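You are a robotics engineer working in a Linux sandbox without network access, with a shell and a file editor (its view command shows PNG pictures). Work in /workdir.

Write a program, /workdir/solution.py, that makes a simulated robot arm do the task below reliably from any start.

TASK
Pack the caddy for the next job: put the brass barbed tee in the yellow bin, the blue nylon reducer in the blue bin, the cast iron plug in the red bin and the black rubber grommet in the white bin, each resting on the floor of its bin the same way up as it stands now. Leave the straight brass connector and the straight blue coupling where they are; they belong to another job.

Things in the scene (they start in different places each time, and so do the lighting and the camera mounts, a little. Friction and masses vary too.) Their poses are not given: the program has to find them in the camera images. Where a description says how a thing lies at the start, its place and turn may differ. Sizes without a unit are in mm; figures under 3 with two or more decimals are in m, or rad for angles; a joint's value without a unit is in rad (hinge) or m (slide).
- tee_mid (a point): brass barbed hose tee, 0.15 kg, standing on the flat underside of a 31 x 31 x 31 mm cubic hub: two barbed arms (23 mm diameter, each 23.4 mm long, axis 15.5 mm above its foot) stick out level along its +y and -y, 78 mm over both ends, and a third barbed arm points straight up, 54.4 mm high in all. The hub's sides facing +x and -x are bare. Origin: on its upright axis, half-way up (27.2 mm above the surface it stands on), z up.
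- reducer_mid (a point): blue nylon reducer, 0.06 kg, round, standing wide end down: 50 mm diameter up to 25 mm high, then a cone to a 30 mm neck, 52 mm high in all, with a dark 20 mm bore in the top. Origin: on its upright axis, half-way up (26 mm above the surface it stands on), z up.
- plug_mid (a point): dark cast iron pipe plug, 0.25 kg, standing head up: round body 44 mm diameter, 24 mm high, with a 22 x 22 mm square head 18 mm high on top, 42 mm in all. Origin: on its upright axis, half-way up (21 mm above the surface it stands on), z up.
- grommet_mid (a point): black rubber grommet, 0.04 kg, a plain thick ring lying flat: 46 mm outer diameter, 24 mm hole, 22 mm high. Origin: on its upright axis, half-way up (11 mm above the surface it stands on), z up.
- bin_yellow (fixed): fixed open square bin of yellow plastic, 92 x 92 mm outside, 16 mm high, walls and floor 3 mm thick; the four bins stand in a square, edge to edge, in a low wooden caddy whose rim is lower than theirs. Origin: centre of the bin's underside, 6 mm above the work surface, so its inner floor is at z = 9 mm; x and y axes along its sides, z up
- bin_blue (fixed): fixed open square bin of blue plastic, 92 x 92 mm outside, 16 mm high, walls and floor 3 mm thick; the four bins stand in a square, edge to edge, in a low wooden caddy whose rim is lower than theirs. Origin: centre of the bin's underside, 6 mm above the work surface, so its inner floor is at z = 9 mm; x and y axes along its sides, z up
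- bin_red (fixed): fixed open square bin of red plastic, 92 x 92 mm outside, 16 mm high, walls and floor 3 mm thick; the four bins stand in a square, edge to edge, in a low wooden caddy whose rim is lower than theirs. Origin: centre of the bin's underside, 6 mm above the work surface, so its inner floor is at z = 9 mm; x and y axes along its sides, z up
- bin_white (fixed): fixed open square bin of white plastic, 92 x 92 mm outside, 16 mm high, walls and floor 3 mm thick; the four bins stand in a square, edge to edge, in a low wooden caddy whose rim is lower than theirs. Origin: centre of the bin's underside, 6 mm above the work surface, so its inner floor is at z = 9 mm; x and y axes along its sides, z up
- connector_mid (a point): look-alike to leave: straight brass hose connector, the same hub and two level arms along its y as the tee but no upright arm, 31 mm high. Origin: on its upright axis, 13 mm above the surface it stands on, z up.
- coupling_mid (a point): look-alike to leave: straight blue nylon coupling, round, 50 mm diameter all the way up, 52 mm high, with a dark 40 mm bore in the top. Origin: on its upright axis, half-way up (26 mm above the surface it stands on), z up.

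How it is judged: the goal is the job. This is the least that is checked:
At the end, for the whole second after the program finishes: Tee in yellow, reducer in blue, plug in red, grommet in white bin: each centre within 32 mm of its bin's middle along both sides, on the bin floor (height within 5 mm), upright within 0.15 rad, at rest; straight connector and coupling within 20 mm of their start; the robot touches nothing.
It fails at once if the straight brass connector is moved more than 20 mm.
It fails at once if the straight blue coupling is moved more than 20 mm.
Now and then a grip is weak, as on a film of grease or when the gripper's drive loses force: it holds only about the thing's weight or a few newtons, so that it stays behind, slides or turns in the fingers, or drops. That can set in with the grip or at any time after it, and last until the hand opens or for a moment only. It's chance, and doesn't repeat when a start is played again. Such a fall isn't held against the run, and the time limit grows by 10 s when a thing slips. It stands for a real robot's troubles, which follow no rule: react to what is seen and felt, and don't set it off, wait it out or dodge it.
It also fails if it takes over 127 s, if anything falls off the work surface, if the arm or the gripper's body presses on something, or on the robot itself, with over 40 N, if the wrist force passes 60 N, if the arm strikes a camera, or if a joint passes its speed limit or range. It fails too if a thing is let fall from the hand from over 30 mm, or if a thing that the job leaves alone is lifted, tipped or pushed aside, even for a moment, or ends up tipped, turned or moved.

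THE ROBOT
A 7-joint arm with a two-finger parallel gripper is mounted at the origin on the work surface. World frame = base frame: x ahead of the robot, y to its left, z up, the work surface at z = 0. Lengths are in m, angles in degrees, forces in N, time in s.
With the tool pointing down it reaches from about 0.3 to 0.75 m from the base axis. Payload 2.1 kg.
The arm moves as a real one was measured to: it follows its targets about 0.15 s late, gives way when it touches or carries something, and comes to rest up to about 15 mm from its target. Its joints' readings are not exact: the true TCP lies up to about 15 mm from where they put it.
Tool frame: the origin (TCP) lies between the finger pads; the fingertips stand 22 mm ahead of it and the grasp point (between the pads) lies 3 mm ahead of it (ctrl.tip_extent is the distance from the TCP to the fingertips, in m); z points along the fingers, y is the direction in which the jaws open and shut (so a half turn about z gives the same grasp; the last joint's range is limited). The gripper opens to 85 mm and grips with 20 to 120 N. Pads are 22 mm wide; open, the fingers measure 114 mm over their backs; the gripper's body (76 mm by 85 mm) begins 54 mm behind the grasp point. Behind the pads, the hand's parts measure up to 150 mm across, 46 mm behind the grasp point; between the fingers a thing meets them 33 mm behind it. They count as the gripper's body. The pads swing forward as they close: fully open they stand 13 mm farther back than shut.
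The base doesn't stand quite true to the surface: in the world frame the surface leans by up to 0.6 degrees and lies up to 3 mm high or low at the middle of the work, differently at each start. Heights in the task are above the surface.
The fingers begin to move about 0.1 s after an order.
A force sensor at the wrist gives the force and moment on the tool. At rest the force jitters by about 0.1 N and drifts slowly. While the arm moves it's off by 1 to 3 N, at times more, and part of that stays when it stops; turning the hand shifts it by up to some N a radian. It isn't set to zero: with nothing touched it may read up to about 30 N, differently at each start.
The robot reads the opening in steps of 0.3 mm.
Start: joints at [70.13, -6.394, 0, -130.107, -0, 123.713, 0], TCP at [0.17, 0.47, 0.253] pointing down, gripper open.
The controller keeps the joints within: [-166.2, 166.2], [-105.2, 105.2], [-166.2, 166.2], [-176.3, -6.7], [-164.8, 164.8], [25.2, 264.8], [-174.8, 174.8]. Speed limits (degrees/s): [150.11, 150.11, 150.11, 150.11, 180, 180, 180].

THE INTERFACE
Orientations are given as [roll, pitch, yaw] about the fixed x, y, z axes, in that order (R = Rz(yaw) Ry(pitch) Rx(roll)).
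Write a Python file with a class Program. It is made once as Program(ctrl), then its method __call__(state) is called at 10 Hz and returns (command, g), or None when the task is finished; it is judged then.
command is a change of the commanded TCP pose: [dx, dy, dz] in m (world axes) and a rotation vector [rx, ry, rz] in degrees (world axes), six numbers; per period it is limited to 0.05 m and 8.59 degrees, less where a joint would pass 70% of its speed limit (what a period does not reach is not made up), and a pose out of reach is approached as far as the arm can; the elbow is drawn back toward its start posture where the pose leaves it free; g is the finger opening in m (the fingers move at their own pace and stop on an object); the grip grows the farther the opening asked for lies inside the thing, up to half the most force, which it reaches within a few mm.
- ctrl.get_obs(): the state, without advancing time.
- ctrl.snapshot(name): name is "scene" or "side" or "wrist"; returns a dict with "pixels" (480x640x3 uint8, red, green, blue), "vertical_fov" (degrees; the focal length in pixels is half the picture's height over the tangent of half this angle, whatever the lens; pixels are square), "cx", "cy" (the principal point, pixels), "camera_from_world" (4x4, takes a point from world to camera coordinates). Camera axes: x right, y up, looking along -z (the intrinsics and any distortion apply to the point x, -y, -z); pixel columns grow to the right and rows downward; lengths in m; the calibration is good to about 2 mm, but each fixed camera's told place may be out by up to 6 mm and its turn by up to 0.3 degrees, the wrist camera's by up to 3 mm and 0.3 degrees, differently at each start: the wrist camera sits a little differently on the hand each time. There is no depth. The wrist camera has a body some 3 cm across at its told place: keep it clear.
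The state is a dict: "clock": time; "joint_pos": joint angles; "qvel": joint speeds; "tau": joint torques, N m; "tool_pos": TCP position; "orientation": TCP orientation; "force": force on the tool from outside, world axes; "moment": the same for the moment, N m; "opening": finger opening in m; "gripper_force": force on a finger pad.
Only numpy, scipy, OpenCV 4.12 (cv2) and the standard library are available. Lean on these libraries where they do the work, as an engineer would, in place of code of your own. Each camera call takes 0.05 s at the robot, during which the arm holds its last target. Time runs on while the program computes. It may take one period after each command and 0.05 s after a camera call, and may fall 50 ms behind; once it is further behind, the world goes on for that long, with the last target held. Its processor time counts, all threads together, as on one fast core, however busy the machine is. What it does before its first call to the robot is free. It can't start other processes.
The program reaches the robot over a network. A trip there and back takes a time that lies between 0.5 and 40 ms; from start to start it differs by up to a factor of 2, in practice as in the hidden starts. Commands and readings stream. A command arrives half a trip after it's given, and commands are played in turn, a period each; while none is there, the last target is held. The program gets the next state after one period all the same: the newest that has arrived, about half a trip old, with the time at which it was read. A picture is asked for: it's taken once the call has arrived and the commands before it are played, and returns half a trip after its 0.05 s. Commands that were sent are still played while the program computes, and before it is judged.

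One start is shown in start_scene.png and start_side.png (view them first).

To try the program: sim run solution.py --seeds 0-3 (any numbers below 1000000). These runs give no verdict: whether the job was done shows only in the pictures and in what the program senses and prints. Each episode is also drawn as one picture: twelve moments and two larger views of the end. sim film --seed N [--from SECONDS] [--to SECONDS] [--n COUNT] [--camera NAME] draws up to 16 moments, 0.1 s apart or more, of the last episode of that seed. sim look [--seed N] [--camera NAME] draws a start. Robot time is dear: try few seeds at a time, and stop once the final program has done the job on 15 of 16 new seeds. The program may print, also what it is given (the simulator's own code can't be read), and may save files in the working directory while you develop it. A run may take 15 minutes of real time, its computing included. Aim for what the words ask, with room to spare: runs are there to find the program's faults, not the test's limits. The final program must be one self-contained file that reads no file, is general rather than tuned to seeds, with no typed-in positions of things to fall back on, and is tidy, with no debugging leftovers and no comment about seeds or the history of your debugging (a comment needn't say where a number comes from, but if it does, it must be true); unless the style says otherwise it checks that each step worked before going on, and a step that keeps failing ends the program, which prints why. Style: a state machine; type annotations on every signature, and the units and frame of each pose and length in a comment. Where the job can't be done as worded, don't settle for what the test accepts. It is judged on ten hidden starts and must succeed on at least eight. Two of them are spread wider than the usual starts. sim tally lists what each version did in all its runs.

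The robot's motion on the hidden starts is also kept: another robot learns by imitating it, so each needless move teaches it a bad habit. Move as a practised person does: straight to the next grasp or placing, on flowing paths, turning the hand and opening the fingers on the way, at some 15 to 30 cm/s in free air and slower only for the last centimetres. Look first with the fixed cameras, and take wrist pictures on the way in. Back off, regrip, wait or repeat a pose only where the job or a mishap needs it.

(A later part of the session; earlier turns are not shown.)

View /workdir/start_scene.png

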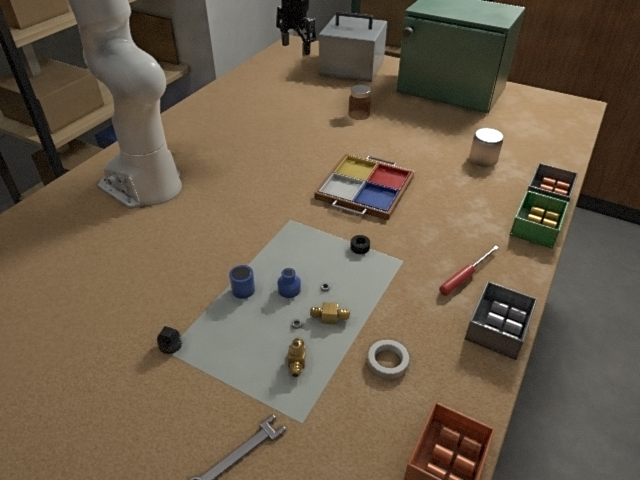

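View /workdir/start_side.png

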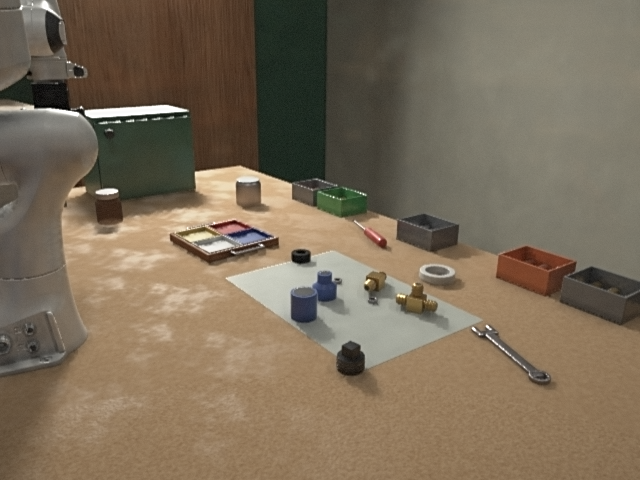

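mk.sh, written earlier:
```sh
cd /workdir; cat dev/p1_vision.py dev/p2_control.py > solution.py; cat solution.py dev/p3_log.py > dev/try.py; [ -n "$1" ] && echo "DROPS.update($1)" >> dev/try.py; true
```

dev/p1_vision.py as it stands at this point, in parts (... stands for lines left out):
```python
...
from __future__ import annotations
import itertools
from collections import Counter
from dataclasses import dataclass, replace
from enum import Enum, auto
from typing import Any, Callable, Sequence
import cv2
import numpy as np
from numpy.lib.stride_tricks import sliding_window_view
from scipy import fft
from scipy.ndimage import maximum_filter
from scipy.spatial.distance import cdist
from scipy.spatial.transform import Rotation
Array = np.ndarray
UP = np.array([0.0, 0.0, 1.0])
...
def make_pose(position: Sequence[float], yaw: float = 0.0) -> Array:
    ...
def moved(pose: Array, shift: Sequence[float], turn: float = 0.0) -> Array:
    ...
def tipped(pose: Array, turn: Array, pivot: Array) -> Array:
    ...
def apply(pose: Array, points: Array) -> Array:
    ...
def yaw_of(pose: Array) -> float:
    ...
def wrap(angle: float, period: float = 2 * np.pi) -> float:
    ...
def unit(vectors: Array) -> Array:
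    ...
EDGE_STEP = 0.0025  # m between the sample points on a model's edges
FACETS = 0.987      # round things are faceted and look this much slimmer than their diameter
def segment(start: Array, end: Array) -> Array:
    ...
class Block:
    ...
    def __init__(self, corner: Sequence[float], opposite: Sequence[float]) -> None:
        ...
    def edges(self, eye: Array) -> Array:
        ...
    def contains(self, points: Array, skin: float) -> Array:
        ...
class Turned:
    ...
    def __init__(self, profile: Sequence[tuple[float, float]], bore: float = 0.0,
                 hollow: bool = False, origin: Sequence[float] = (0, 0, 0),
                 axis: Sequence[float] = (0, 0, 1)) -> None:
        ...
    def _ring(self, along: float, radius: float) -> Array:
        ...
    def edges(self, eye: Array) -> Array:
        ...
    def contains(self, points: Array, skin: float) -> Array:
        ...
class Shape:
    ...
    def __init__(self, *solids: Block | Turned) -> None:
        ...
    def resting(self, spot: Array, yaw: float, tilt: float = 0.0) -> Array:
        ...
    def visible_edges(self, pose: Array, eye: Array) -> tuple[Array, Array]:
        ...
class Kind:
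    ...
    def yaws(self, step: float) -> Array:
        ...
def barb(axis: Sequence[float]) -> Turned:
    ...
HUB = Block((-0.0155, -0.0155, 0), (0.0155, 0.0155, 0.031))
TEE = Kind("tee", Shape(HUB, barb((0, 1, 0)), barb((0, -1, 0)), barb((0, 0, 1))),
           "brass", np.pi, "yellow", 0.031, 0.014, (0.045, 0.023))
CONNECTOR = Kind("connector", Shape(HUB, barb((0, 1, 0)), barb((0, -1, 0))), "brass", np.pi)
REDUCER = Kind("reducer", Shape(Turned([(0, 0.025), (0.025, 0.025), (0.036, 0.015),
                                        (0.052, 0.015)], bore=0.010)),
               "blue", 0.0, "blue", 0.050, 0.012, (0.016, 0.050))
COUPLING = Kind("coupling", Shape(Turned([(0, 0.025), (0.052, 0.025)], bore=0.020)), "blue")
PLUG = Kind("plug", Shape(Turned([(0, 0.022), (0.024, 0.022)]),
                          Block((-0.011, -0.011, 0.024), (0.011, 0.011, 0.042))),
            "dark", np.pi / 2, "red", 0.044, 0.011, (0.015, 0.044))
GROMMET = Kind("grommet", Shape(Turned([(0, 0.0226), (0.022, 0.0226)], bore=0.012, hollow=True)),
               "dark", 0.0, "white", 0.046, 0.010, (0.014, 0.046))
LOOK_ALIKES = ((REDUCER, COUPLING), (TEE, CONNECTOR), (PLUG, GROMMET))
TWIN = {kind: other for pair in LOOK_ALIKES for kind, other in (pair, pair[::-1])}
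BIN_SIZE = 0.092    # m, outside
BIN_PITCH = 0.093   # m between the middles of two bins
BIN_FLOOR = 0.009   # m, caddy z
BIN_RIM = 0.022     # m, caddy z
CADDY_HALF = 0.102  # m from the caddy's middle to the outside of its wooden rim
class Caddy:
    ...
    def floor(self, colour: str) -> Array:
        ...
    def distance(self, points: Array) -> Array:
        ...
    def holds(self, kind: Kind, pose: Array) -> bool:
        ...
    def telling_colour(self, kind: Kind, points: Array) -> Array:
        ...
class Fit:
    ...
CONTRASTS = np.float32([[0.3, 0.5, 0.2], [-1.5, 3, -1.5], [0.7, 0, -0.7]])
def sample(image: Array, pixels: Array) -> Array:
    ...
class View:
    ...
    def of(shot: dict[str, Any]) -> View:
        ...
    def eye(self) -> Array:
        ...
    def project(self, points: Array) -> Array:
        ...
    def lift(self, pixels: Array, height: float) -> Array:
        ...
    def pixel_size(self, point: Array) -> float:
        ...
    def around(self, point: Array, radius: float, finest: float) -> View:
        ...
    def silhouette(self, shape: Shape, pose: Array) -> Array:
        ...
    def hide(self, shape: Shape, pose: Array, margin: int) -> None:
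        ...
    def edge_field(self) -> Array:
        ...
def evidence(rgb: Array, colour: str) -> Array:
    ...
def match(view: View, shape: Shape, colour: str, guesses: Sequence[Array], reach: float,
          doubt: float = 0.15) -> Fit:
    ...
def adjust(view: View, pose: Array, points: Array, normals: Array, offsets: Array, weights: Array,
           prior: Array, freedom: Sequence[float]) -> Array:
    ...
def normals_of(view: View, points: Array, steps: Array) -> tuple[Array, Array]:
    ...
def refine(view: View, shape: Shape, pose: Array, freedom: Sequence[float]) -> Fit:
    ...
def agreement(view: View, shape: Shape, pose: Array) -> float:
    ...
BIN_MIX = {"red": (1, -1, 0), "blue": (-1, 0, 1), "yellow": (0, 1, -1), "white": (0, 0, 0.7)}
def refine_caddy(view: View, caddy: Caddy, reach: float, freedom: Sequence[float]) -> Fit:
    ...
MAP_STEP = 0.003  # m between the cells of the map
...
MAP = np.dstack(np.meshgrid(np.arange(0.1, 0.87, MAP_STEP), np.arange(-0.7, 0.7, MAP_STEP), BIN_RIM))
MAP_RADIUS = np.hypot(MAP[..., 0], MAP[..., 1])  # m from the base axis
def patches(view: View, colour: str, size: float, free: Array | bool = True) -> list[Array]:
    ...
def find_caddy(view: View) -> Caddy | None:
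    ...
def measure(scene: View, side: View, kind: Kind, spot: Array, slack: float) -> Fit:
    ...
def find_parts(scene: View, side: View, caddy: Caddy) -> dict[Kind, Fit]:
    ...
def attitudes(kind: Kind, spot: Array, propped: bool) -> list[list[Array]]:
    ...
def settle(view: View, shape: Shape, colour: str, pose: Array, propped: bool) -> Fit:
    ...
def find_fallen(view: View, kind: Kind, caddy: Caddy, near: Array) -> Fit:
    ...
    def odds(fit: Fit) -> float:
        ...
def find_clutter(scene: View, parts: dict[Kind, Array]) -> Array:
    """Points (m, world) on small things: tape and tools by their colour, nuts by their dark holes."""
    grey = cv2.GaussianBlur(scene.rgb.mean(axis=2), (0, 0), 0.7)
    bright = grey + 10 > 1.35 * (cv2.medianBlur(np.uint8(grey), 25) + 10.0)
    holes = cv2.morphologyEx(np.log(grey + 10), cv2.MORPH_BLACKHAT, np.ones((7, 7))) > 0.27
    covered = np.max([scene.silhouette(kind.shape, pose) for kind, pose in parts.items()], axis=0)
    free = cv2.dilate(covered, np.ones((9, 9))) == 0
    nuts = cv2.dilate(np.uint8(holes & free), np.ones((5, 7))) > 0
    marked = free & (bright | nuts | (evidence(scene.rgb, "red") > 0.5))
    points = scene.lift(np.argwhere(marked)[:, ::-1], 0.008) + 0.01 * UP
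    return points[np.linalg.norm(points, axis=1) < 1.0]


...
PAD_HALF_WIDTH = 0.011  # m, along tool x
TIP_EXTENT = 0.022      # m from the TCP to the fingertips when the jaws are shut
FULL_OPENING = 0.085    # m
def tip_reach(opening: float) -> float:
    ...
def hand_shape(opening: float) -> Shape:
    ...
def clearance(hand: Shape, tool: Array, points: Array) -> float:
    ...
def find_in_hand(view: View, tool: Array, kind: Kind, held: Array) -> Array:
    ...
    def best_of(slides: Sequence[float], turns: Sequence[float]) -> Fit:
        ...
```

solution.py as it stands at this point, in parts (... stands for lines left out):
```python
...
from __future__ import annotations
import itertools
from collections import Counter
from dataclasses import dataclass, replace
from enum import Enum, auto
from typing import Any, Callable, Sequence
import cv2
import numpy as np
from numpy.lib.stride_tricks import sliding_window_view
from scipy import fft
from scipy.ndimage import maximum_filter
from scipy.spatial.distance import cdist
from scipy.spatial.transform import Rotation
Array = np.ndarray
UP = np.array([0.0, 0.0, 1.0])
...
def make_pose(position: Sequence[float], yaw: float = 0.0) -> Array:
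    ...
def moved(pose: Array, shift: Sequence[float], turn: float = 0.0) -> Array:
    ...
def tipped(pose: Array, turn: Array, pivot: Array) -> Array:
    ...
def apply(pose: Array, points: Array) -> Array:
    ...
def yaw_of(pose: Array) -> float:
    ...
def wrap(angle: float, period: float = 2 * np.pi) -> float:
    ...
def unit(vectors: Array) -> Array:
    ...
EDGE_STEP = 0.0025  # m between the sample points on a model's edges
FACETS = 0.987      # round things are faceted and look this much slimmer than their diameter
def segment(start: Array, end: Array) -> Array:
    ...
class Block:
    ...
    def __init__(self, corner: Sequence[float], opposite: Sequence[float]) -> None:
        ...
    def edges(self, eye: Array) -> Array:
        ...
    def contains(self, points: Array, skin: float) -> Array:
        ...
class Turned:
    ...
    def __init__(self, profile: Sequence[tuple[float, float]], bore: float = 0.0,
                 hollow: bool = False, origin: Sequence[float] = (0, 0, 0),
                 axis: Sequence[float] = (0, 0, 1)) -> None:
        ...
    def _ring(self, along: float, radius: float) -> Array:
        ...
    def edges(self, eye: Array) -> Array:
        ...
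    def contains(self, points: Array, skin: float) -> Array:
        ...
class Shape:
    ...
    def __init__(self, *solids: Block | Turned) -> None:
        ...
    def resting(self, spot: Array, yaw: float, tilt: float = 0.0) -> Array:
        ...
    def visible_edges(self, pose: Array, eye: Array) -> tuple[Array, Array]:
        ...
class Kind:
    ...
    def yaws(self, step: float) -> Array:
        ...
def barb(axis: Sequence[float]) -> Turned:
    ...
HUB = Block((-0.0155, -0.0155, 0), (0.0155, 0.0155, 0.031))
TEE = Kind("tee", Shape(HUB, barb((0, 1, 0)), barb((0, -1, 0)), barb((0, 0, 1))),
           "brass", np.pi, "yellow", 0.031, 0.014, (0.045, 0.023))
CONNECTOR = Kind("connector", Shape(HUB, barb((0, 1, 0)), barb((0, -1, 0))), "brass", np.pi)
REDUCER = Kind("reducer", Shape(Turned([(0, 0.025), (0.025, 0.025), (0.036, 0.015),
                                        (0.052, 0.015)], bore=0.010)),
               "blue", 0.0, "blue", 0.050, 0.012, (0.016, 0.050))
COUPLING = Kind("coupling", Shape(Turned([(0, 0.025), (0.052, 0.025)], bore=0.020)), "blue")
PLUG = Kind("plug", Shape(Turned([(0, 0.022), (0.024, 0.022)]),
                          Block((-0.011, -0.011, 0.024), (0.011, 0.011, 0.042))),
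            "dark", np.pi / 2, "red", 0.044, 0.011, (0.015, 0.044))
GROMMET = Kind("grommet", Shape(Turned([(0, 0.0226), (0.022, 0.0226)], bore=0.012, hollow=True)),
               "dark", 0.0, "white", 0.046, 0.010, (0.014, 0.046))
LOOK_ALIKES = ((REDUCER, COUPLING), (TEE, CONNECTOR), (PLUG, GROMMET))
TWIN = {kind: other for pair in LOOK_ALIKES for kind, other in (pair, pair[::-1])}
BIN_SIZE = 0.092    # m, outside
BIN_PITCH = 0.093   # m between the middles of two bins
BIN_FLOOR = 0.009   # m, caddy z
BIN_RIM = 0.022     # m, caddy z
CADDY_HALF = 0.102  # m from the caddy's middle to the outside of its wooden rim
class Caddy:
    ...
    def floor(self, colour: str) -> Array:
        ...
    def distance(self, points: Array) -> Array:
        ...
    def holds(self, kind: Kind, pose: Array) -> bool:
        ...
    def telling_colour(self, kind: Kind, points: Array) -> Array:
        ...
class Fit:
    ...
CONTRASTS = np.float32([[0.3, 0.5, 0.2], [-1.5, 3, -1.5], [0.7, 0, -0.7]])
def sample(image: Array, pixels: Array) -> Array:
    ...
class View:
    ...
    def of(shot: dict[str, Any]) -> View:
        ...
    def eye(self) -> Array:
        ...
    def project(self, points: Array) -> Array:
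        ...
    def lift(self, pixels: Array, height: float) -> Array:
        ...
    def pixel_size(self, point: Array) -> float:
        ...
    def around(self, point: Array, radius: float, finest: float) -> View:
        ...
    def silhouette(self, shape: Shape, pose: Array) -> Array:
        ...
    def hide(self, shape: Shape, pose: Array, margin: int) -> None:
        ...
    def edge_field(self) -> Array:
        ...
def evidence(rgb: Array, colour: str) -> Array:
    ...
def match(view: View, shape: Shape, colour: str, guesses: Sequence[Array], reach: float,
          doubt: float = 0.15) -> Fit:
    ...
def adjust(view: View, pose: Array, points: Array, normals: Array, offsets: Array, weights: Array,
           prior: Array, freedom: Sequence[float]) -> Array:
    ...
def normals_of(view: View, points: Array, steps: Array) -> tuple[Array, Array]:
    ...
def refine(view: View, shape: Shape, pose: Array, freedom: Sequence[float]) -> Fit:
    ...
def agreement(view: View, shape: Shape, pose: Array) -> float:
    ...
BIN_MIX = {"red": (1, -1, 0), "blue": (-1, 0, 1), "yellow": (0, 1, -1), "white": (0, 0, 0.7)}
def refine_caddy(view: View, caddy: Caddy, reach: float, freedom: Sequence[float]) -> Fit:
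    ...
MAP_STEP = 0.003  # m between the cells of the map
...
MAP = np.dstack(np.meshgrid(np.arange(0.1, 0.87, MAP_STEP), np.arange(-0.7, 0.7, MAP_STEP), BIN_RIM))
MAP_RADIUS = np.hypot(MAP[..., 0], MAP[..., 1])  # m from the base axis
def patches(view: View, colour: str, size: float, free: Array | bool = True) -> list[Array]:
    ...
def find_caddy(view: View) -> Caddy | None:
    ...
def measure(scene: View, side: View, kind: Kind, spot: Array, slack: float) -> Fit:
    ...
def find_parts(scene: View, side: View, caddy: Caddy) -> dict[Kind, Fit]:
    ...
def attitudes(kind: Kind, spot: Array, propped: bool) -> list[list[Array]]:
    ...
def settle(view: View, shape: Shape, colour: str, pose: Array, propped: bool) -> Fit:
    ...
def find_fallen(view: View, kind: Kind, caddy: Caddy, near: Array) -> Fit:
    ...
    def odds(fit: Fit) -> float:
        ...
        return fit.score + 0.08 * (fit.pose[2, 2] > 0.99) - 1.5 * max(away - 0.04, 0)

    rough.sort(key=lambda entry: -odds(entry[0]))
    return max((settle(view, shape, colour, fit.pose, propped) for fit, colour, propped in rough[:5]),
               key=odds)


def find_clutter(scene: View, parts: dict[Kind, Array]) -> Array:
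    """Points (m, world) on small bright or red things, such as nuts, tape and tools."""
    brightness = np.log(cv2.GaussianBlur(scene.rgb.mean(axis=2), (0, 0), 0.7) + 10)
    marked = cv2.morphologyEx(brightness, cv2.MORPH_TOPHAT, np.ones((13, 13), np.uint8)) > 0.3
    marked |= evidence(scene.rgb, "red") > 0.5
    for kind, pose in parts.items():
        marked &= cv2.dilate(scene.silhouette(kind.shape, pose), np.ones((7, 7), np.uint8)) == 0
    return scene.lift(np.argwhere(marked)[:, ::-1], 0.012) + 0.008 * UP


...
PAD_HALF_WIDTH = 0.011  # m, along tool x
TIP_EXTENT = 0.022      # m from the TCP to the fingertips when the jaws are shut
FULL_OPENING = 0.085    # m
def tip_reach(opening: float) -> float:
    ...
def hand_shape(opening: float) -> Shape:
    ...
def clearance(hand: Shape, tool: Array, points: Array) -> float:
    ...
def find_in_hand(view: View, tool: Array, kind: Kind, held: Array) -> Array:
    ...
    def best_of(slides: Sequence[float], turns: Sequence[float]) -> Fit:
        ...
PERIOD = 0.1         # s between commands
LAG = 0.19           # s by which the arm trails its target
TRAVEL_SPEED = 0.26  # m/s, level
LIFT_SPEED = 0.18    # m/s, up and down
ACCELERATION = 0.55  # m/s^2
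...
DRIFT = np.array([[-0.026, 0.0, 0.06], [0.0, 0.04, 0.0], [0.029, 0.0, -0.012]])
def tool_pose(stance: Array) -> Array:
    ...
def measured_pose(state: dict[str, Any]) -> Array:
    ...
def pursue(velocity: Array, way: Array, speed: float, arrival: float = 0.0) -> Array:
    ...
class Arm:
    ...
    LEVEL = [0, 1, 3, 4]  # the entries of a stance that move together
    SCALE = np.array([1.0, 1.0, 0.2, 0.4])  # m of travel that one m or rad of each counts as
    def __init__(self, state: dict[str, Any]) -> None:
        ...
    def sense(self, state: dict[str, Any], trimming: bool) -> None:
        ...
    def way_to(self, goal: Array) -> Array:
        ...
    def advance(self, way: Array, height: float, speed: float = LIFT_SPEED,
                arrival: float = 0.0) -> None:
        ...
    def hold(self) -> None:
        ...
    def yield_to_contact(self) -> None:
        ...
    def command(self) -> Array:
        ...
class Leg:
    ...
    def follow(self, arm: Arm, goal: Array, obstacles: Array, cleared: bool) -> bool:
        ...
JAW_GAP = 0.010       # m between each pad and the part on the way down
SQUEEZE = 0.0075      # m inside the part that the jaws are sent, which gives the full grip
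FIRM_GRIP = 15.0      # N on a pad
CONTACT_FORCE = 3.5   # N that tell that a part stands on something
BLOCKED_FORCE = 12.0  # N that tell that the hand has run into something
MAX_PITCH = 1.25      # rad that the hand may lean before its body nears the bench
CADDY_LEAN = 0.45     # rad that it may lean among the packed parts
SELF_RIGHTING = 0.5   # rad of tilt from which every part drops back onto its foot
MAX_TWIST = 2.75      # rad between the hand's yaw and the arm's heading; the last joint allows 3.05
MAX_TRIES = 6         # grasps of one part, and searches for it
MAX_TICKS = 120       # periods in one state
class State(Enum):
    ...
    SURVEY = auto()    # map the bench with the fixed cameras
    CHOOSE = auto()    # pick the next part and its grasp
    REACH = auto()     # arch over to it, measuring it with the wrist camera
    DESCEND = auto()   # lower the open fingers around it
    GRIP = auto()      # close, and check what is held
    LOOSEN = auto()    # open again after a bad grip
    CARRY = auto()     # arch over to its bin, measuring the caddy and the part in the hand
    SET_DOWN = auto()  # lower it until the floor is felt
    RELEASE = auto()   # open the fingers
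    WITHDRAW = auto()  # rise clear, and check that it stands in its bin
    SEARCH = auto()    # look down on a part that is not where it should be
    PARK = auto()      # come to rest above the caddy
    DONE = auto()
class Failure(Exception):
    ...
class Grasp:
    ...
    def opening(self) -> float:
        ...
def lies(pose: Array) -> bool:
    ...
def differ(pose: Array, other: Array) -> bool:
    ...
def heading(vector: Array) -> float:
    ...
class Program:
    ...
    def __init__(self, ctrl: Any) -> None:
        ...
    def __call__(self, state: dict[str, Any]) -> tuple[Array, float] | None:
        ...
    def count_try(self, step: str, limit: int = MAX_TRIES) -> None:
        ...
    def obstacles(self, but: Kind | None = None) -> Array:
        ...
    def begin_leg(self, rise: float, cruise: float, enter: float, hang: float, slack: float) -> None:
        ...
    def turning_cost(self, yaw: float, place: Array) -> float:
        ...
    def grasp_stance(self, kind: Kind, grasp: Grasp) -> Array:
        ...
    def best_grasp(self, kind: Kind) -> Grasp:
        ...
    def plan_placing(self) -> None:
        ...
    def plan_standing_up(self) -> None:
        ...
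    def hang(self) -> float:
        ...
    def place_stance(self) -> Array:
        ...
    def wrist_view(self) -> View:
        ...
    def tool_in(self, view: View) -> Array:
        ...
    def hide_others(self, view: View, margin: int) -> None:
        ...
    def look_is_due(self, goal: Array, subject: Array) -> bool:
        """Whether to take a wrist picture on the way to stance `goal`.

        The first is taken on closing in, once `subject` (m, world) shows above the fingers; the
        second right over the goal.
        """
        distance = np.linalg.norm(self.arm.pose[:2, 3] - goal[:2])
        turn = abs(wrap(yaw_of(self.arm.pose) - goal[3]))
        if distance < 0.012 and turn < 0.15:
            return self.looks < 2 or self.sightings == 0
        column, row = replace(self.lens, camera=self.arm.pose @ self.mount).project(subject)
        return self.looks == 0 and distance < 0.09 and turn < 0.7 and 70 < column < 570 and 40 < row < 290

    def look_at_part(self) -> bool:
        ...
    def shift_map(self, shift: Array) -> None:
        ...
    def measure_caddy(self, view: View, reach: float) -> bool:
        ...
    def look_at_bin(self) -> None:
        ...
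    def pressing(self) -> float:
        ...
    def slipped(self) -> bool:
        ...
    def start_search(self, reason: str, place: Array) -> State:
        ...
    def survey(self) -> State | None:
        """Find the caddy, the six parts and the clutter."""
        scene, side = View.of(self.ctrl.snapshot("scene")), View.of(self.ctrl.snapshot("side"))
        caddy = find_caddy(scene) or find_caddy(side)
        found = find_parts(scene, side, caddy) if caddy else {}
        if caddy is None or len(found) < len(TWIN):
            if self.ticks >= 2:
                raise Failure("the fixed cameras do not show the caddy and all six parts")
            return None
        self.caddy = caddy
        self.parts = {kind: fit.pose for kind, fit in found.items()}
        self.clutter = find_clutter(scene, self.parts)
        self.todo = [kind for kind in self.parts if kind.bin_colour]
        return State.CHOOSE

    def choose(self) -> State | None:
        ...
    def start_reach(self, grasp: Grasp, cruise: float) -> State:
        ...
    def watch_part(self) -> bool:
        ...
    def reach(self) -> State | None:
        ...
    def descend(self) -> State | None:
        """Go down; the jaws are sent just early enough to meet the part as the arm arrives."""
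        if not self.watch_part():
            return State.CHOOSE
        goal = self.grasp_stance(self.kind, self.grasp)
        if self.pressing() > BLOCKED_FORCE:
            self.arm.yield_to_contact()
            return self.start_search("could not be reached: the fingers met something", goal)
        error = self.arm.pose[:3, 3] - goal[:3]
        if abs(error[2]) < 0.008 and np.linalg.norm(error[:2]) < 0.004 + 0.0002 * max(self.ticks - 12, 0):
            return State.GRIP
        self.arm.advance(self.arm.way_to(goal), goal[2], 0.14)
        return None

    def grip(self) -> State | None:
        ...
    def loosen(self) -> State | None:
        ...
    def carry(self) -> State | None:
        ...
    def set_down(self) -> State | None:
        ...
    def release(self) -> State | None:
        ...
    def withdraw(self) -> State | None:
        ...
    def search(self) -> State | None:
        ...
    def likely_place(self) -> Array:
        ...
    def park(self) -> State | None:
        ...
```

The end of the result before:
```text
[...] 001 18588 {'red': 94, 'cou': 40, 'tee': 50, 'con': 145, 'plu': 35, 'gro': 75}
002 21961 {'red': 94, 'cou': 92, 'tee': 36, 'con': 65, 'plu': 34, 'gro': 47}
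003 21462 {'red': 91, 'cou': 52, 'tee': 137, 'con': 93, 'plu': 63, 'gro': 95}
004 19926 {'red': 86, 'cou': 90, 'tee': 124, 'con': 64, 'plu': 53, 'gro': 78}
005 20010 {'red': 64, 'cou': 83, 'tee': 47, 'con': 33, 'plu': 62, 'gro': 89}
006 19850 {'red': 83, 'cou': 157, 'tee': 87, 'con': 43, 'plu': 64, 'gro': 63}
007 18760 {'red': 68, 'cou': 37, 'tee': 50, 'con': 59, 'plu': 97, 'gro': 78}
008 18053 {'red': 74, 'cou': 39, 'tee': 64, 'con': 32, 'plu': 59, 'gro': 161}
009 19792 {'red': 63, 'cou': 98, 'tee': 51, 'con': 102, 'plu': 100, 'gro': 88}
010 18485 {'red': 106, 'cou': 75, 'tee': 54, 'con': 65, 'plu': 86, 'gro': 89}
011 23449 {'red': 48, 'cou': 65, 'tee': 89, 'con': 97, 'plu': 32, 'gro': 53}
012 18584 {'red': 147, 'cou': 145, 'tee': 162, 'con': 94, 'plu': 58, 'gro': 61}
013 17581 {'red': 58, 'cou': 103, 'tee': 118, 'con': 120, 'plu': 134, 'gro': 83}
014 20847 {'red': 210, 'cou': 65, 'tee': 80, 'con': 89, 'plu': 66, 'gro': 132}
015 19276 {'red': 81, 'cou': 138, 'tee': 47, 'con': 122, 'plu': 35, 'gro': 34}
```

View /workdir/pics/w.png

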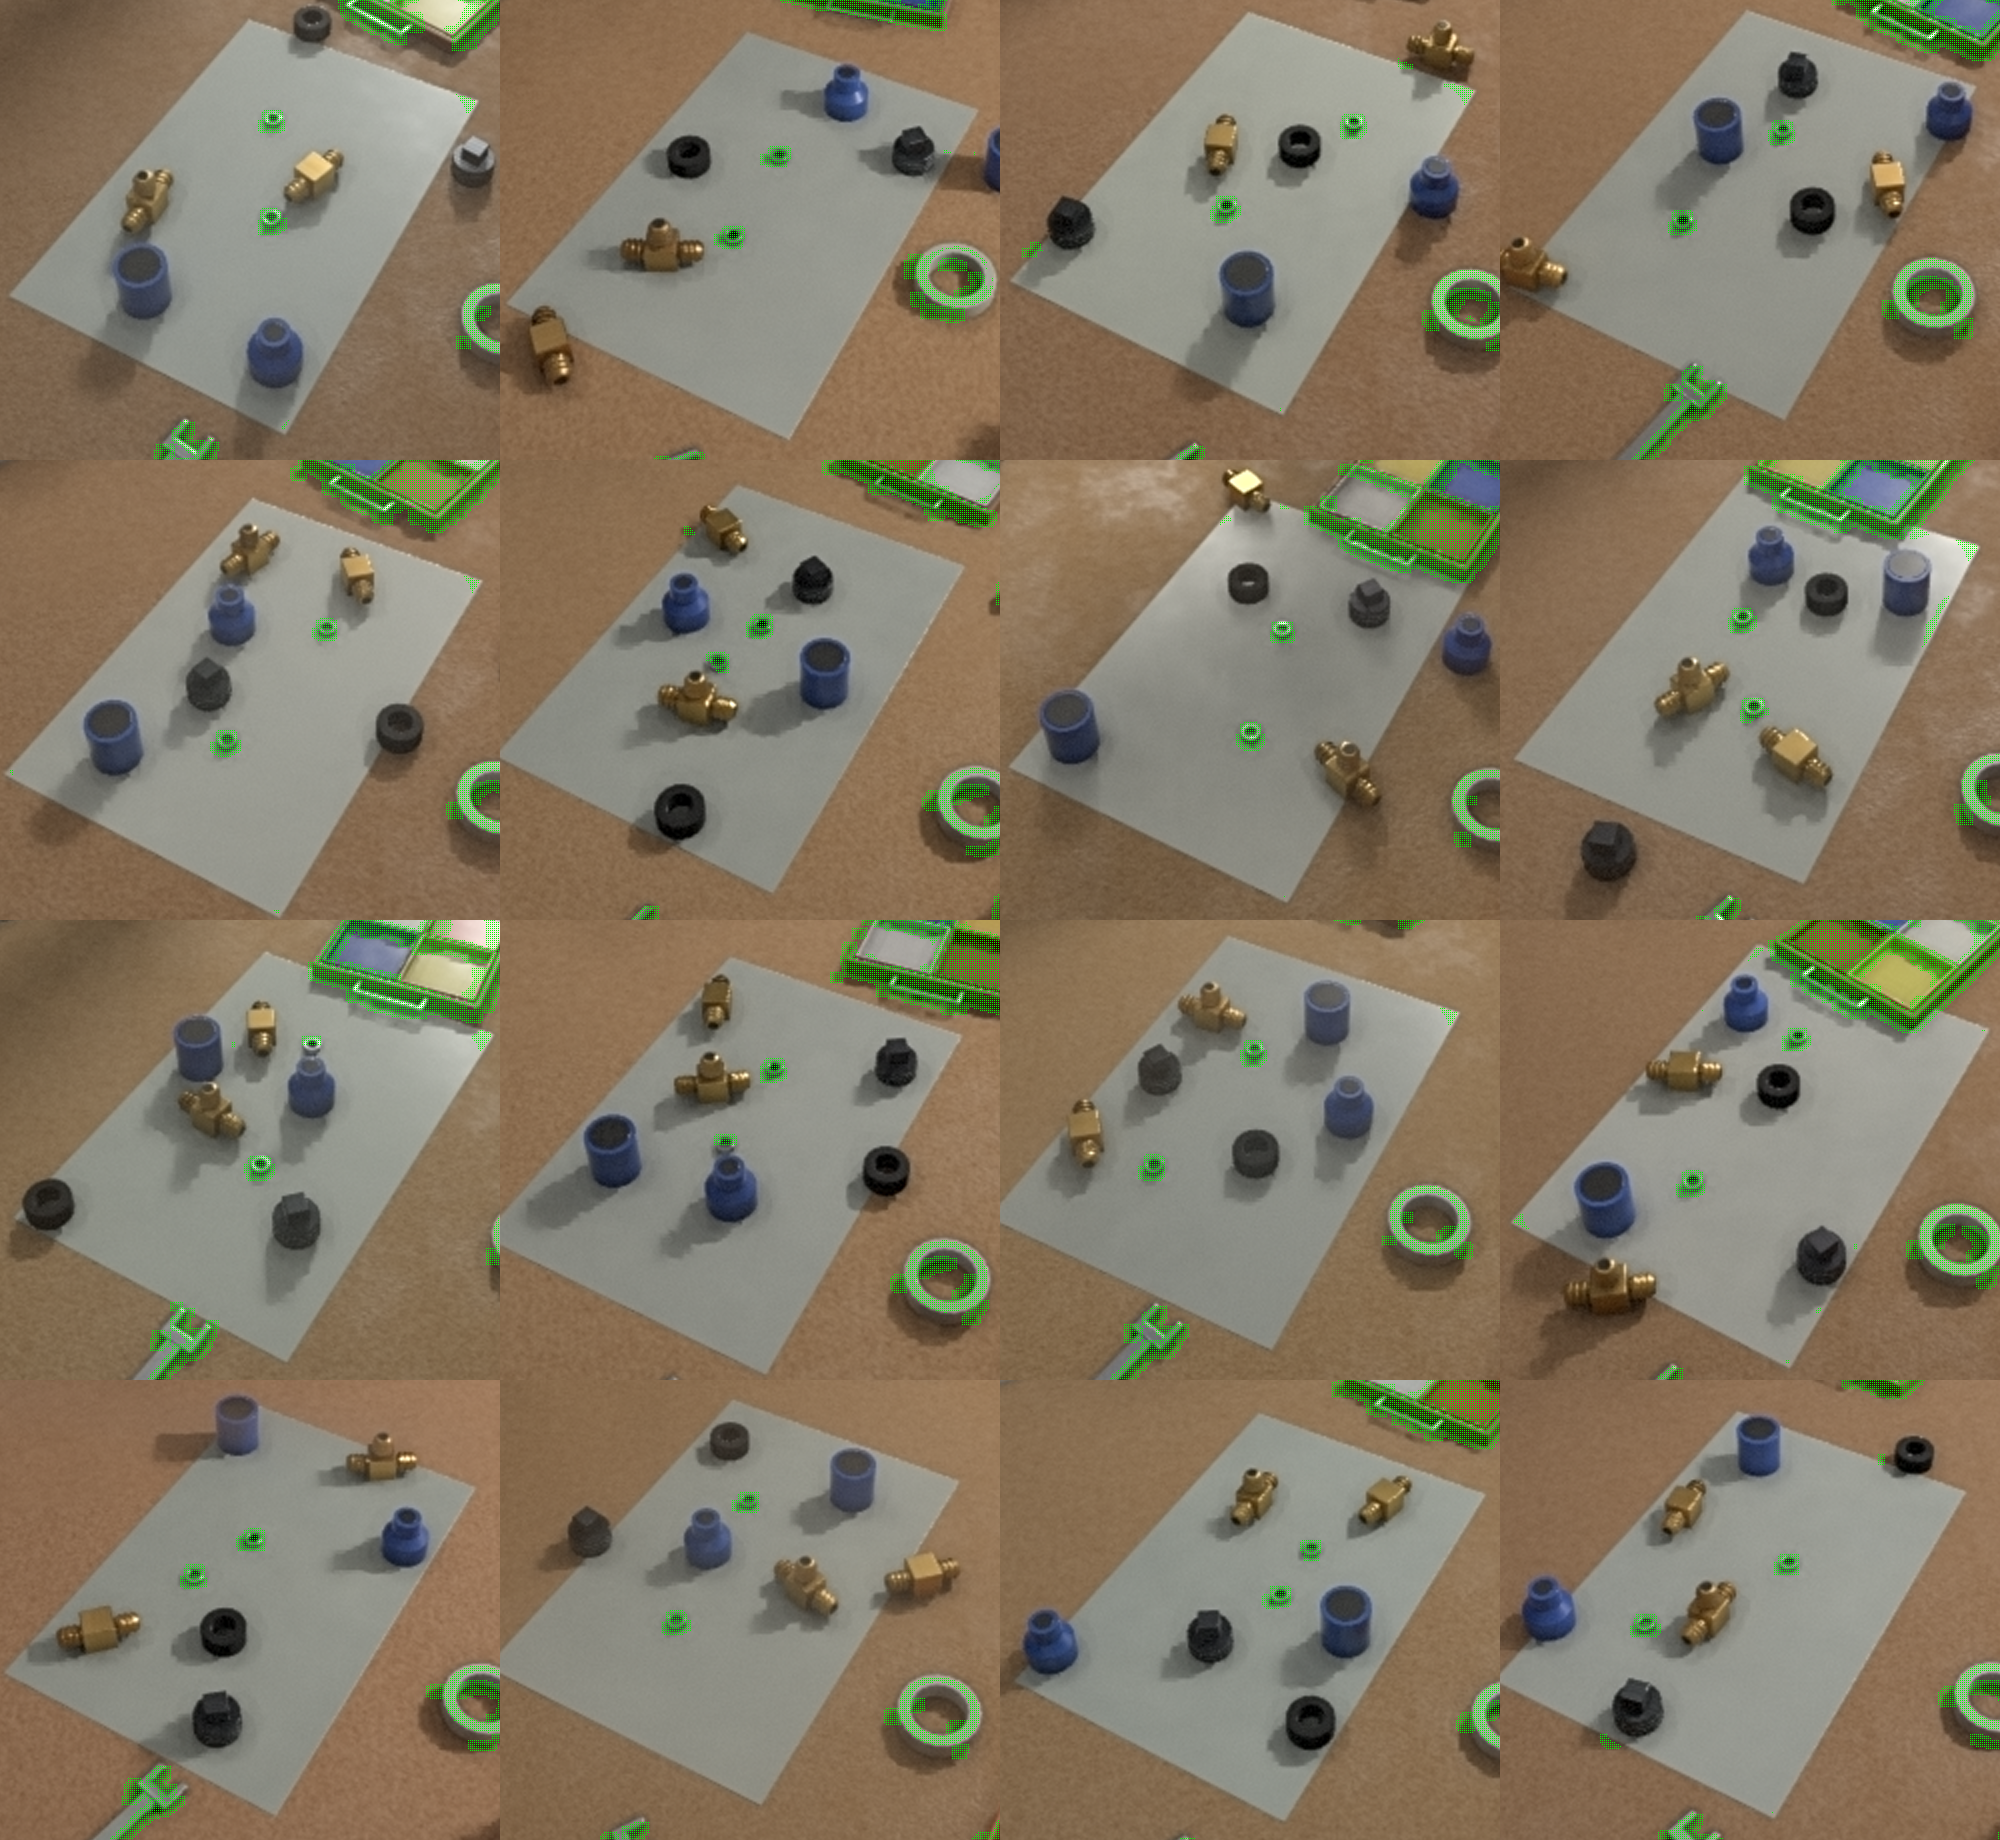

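```bash
cd /workdir && python - <<'E'
def sub(s,a,b):
    assert s.count(a)==1,(s.count(a),a); return s.replace(a,b)
s=open('dev/p1_vision.py').read()
s=sub(s,"def find_clutter(scene: View, parts: dict[Kind, Array]) -> Array:","def find_clutter(scene: View, caddy: Caddy, parts: dict[Kind, Array]) -> Array:")
s=sub(s,'''    points = scene.lift(np.argwhere(marked)[:, ::-1], 0.008) + 0.01 * UP
    return points[np.linalg.norm(points, axis=1) < 1.0]
''','''    points = scene.lift(2 * np.argwhere(marked[::2, ::2])[:, ::-1], 0.008) + 0.01 * UP
    return points[(np.linalg.norm(points, axis=1) < 1.0) & (caddy.distance(points) > 0)]
''')
open('dev/p1_vision.py','w').write(s)
s=open('dev/p2_control.py').read()
s=sub(s,"find_clutter(scene, self.parts)","find_clutter(scene, caddy, self.parts)")
s=sub(s,"        return self.looks == 0 and distance < 0.09 and turn < 0.7 and 70 < column < 570 and 40 < row < 290\n",
"        in_view = 70 < column < 570 and 40 < row < 290\n        return self.looks == 0 and distance < 0.09 and turn < 0.7 and in_view\n")
s=sub(s,"        if abs(error[2]) < 0.008 and np.linalg.norm(error[:2]) < 0.004 + 0.0002 * max(self.ticks - 12, 0):\n",
"        allowed = 0.004 + 0.0002 * max(self.ticks - 12, 0)  # m, level; eased if friction holds the arm\n        if abs(error[2]) < 0.008 and np.linalg.norm(error[:2]) < allowed:\n")
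open('dev/p2_control.py','w').write(s)
E
sh dev/mk.sh; awk 'length>104{print FILENAME": "FNR": "length}' solution.py; python - <<'E'
import ast,re
src=open('/workdir/solution.py').read();t=ast.parse(src)
names=[n.id for n in ast.walk(t) if isinstance(n,ast.Name)]+[n.attr for n in ast.walk(t) if isinstance(n,ast.Attribute)]
for n in ast.walk(t):
    if isinstance(n,ast.FunctionDef):
        if n.returns is None or any(a.annotation is None and a.arg!='self' for a in n.args.args+([n.args.vararg] if n.args.vararg else [])): print('unannotated',n.name)
        if not ast.get_docstring(n): print('nodoc',n.name,n.lineno)
        if n.name not in names and not n.name.startswith('__'): print('unused',n.name)
    if isinstance(n,(ast.Import,ast.ImportFrom)):
        for a in n.names:
            if (a.asname or a.name) not in names: print('unused import',a.name)
for n in t.body:
    if isinstance(n,ast.Assign) and names.count(n.targets[0].id)<2: print('unused const',n.targets[0].id)
print(len(src.splitlines()))
E
sed -n '/^# -* state machine/,/# Planning/p' solution.py | head -130; sim --help | head -30
```

```text
unused import annotations
nodoc __init__ 93
nodoc __init__ 116
nodoc __init__ 165
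nodoc __init__ 792
nodoc __init__ 970
nodoc __call__ 1007
1471
# ------------------------------------------------------------------------------------ state machine

JAW_GAP = 0.010       # m between each pad and the part on the way down
SQUEEZE = 0.0075      # m inside the part that the jaws are sent, which gives the full grip
FIRM_GRIP = 15.0      # N on a pad
CONTACT_FORCE = 3.5   # N that tell that a part stands on something
BLOCKED_FORCE = 12.0  # N that tell that the hand has run into something
MAX_PITCH = 1.25      # rad that the hand may lean before its body nears the bench
CADDY_LEAN = 0.45     # rad that it may lean among the packed parts
SELF_RIGHTING = 0.5   # rad of tilt from which every part drops back onto its foot
MAX_TWIST = 2.75      # rad between the hand's yaw and the arm's heading; the last joint allows 3.05
MAX_TRIES = 6         # grasps of one part, and searches for it
MAX_TICKS = 120       # periods in one state


class State(Enum):
    """What the robot is doing."""

    SURVEY = auto()    # map the bench with the fixed cameras
    CHOOSE = auto()    # pick the next part and its grasp
    REACH = auto()     # arch over to it, measuring it with the wrist camera
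    DESCEND = auto()   # lower the open fingers around it
    GRIP = auto()      # close, and check what is held
    LOOSEN = auto()    # open again after a bad grip
    CARRY = auto()     # arch over to its bin, measuring the caddy and the part in the hand
    SET_DOWN = auto()  # lower it until the floor is felt
    RELEASE = auto()   # open the fingers
    WITHDRAW = auto()  # rise clear, and check that it stands in its bin
    SEARCH = auto()    # look down on a part that is not where it should be
    PARK = auto()      # come to rest above the caddy
    DONE = auto()


class Failure(Exception):
    """A step keeps failing, so the program ends."""


@dataclass
class Grasp:
    """How a part is to be taken."""

    yaw: float = 0.0    # rad, world, of the hand
    lift: float = 0.0   # m by which the fingertips stay higher than usual, to clear a rim
    room: float = 0.0   # m between the open hand and the nearest other thing
    width: float = 0.0  # m between the pads once they hold

    @property
    def opening(self) -> float:
        """Opening (m) for coming down around the part; narrower where room is short."""
        return self.width + 2 * float(np.clip(JAW_GAP - (0.01 - self.room) / 2, 0.006, JAW_GAP))


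def lies(pose: Array) -> bool:
    """Whether a part at `pose` (part frame in the world) is on its side."""
    return bool(pose[2, 2] < 0.6)


def differ(pose: Array, other: Array) -> bool:
    """Whether two sightings of a part (part frames in the world) disagree in its place or axis."""
    axis, place = np.linalg.norm((pose - other)[:3, 2:], axis=0)
    return bool(axis > 0.3 or place > 0.008)


def heading(vector: Array) -> float:
    """Direction (rad, world) of a vector (m, world), seen from above."""
    return float(np.arctan2(vector[1], vector[0]))


class Program:
    """The job as a state machine: each handler does one period's work or names the next state."""

    def __init__(self, ctrl: Any) -> None:
        self.ctrl = ctrl
        self.handlers: dict[State, Callable[[], State | None]] = {
            State.SURVEY: self.survey, State.CHOOSE: self.choose, State.REACH: self.reach,
            State.DESCEND: self.descend, State.GRIP: self.grip, State.LOOSEN: self.loosen,
            State.CARRY: self.carry, State.SET_DOWN: self.set_down, State.RELEASE: self.release,
            State.WITHDRAW: self.withdraw, State.SEARCH: self.search, State.PARK: self.park}
        self.state = State.SURVEY
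        self.ticks = 0  # periods spent in the state
        # The robot
        self.reading = ctrl.get_obs()
        self.arm = Arm(self.reading)
        self.lens = View.of(ctrl.snapshot("wrist"))
        self.mount = np.linalg.inv(self.arm.pose) @ self.lens.camera  # camera frame in the tool frame
        self.jaws = FULL_OPENING  # m, the opening asked for
        self.forces: list[float] = []  # N, world z, the latest readings
        self.free_force = 0.0  # N, world z, read while nothing is touched
        # The map
        self.caddy = Caddy(np.eye(4), {})
        self.caddy_seen = False  # by the wrist camera
        self.parts: dict[Kind, Array] = {}  # part frames in the world, for all but a held part
        self.clutter = np.zeros((0, 3))  # m, world: points on other things that lie about
        self.ground = 0.0  # m, world z of the work surface where it was last measured
        # The work
        self.todo: list[Kind] = []
        self.tries: Counter[tuple[Kind, str]] = Counter()
        self.kind = TEE  # the part in work
        self.grasp = Grasp()
        self.held = np.eye(4)  # part frame in the tool frame
        self.gripped = 0.0  # m, the opening read when the grip took hold
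        self.place_yaw = 0.0  # rad, world, of the hand when it sets the part down
        self.stand: Array | None = None  # m, world: where a toppled part is to be stood up
        self.sought = np.zeros(3)  # m, world: the point on the work surface where a lost part may be
        self.leg = Leg(self.arm.stance.copy(), 0.0, 0.0, 0.0, 0.0, 0.0)
        self.looks = 0  # wrist pictures taken on this leg
        self.sightings = 0  # those of them in which the target was found

    def __call__(self, state: dict[str, Any]) -> tuple[Array, float] | None:
        self.reading = state
        self.forces = [*self.forces[-5:], float(state["force"][2])]
        self.arm.sense(state, self.state not in (State.GRIP, State.LOOSEN, State.RELEASE))
        try:
            while self.state is not State.DONE:
                if self.ticks > MAX_TICKS:
                    raise Failure(f"step {self.state.name} for the {self.kind.name} does not end")
                following = self.handlers[self.state]()
                if following is None:
                    self.ticks += 1
                    return self.arm.command(), self.jaws
                self.state, self.ticks = following, 0
        except Failure as failure:
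            print(f"Stopped: {failure}.")
            return None
        print("All four parts stand in their bins.")
        return None

    def count_try(self, step: str, limit: int = MAX_TRIES) -> None:
        """Count one more attempt at a step for the part in work, and give up beyond the limit."""
        self.tries[self.kind, step] += 1
usage: sim [-h] {run,look,film,tally} ...

positional arguments:
  {run,look,film,tally}

options:
  -h, --help            show this help message and exit
```

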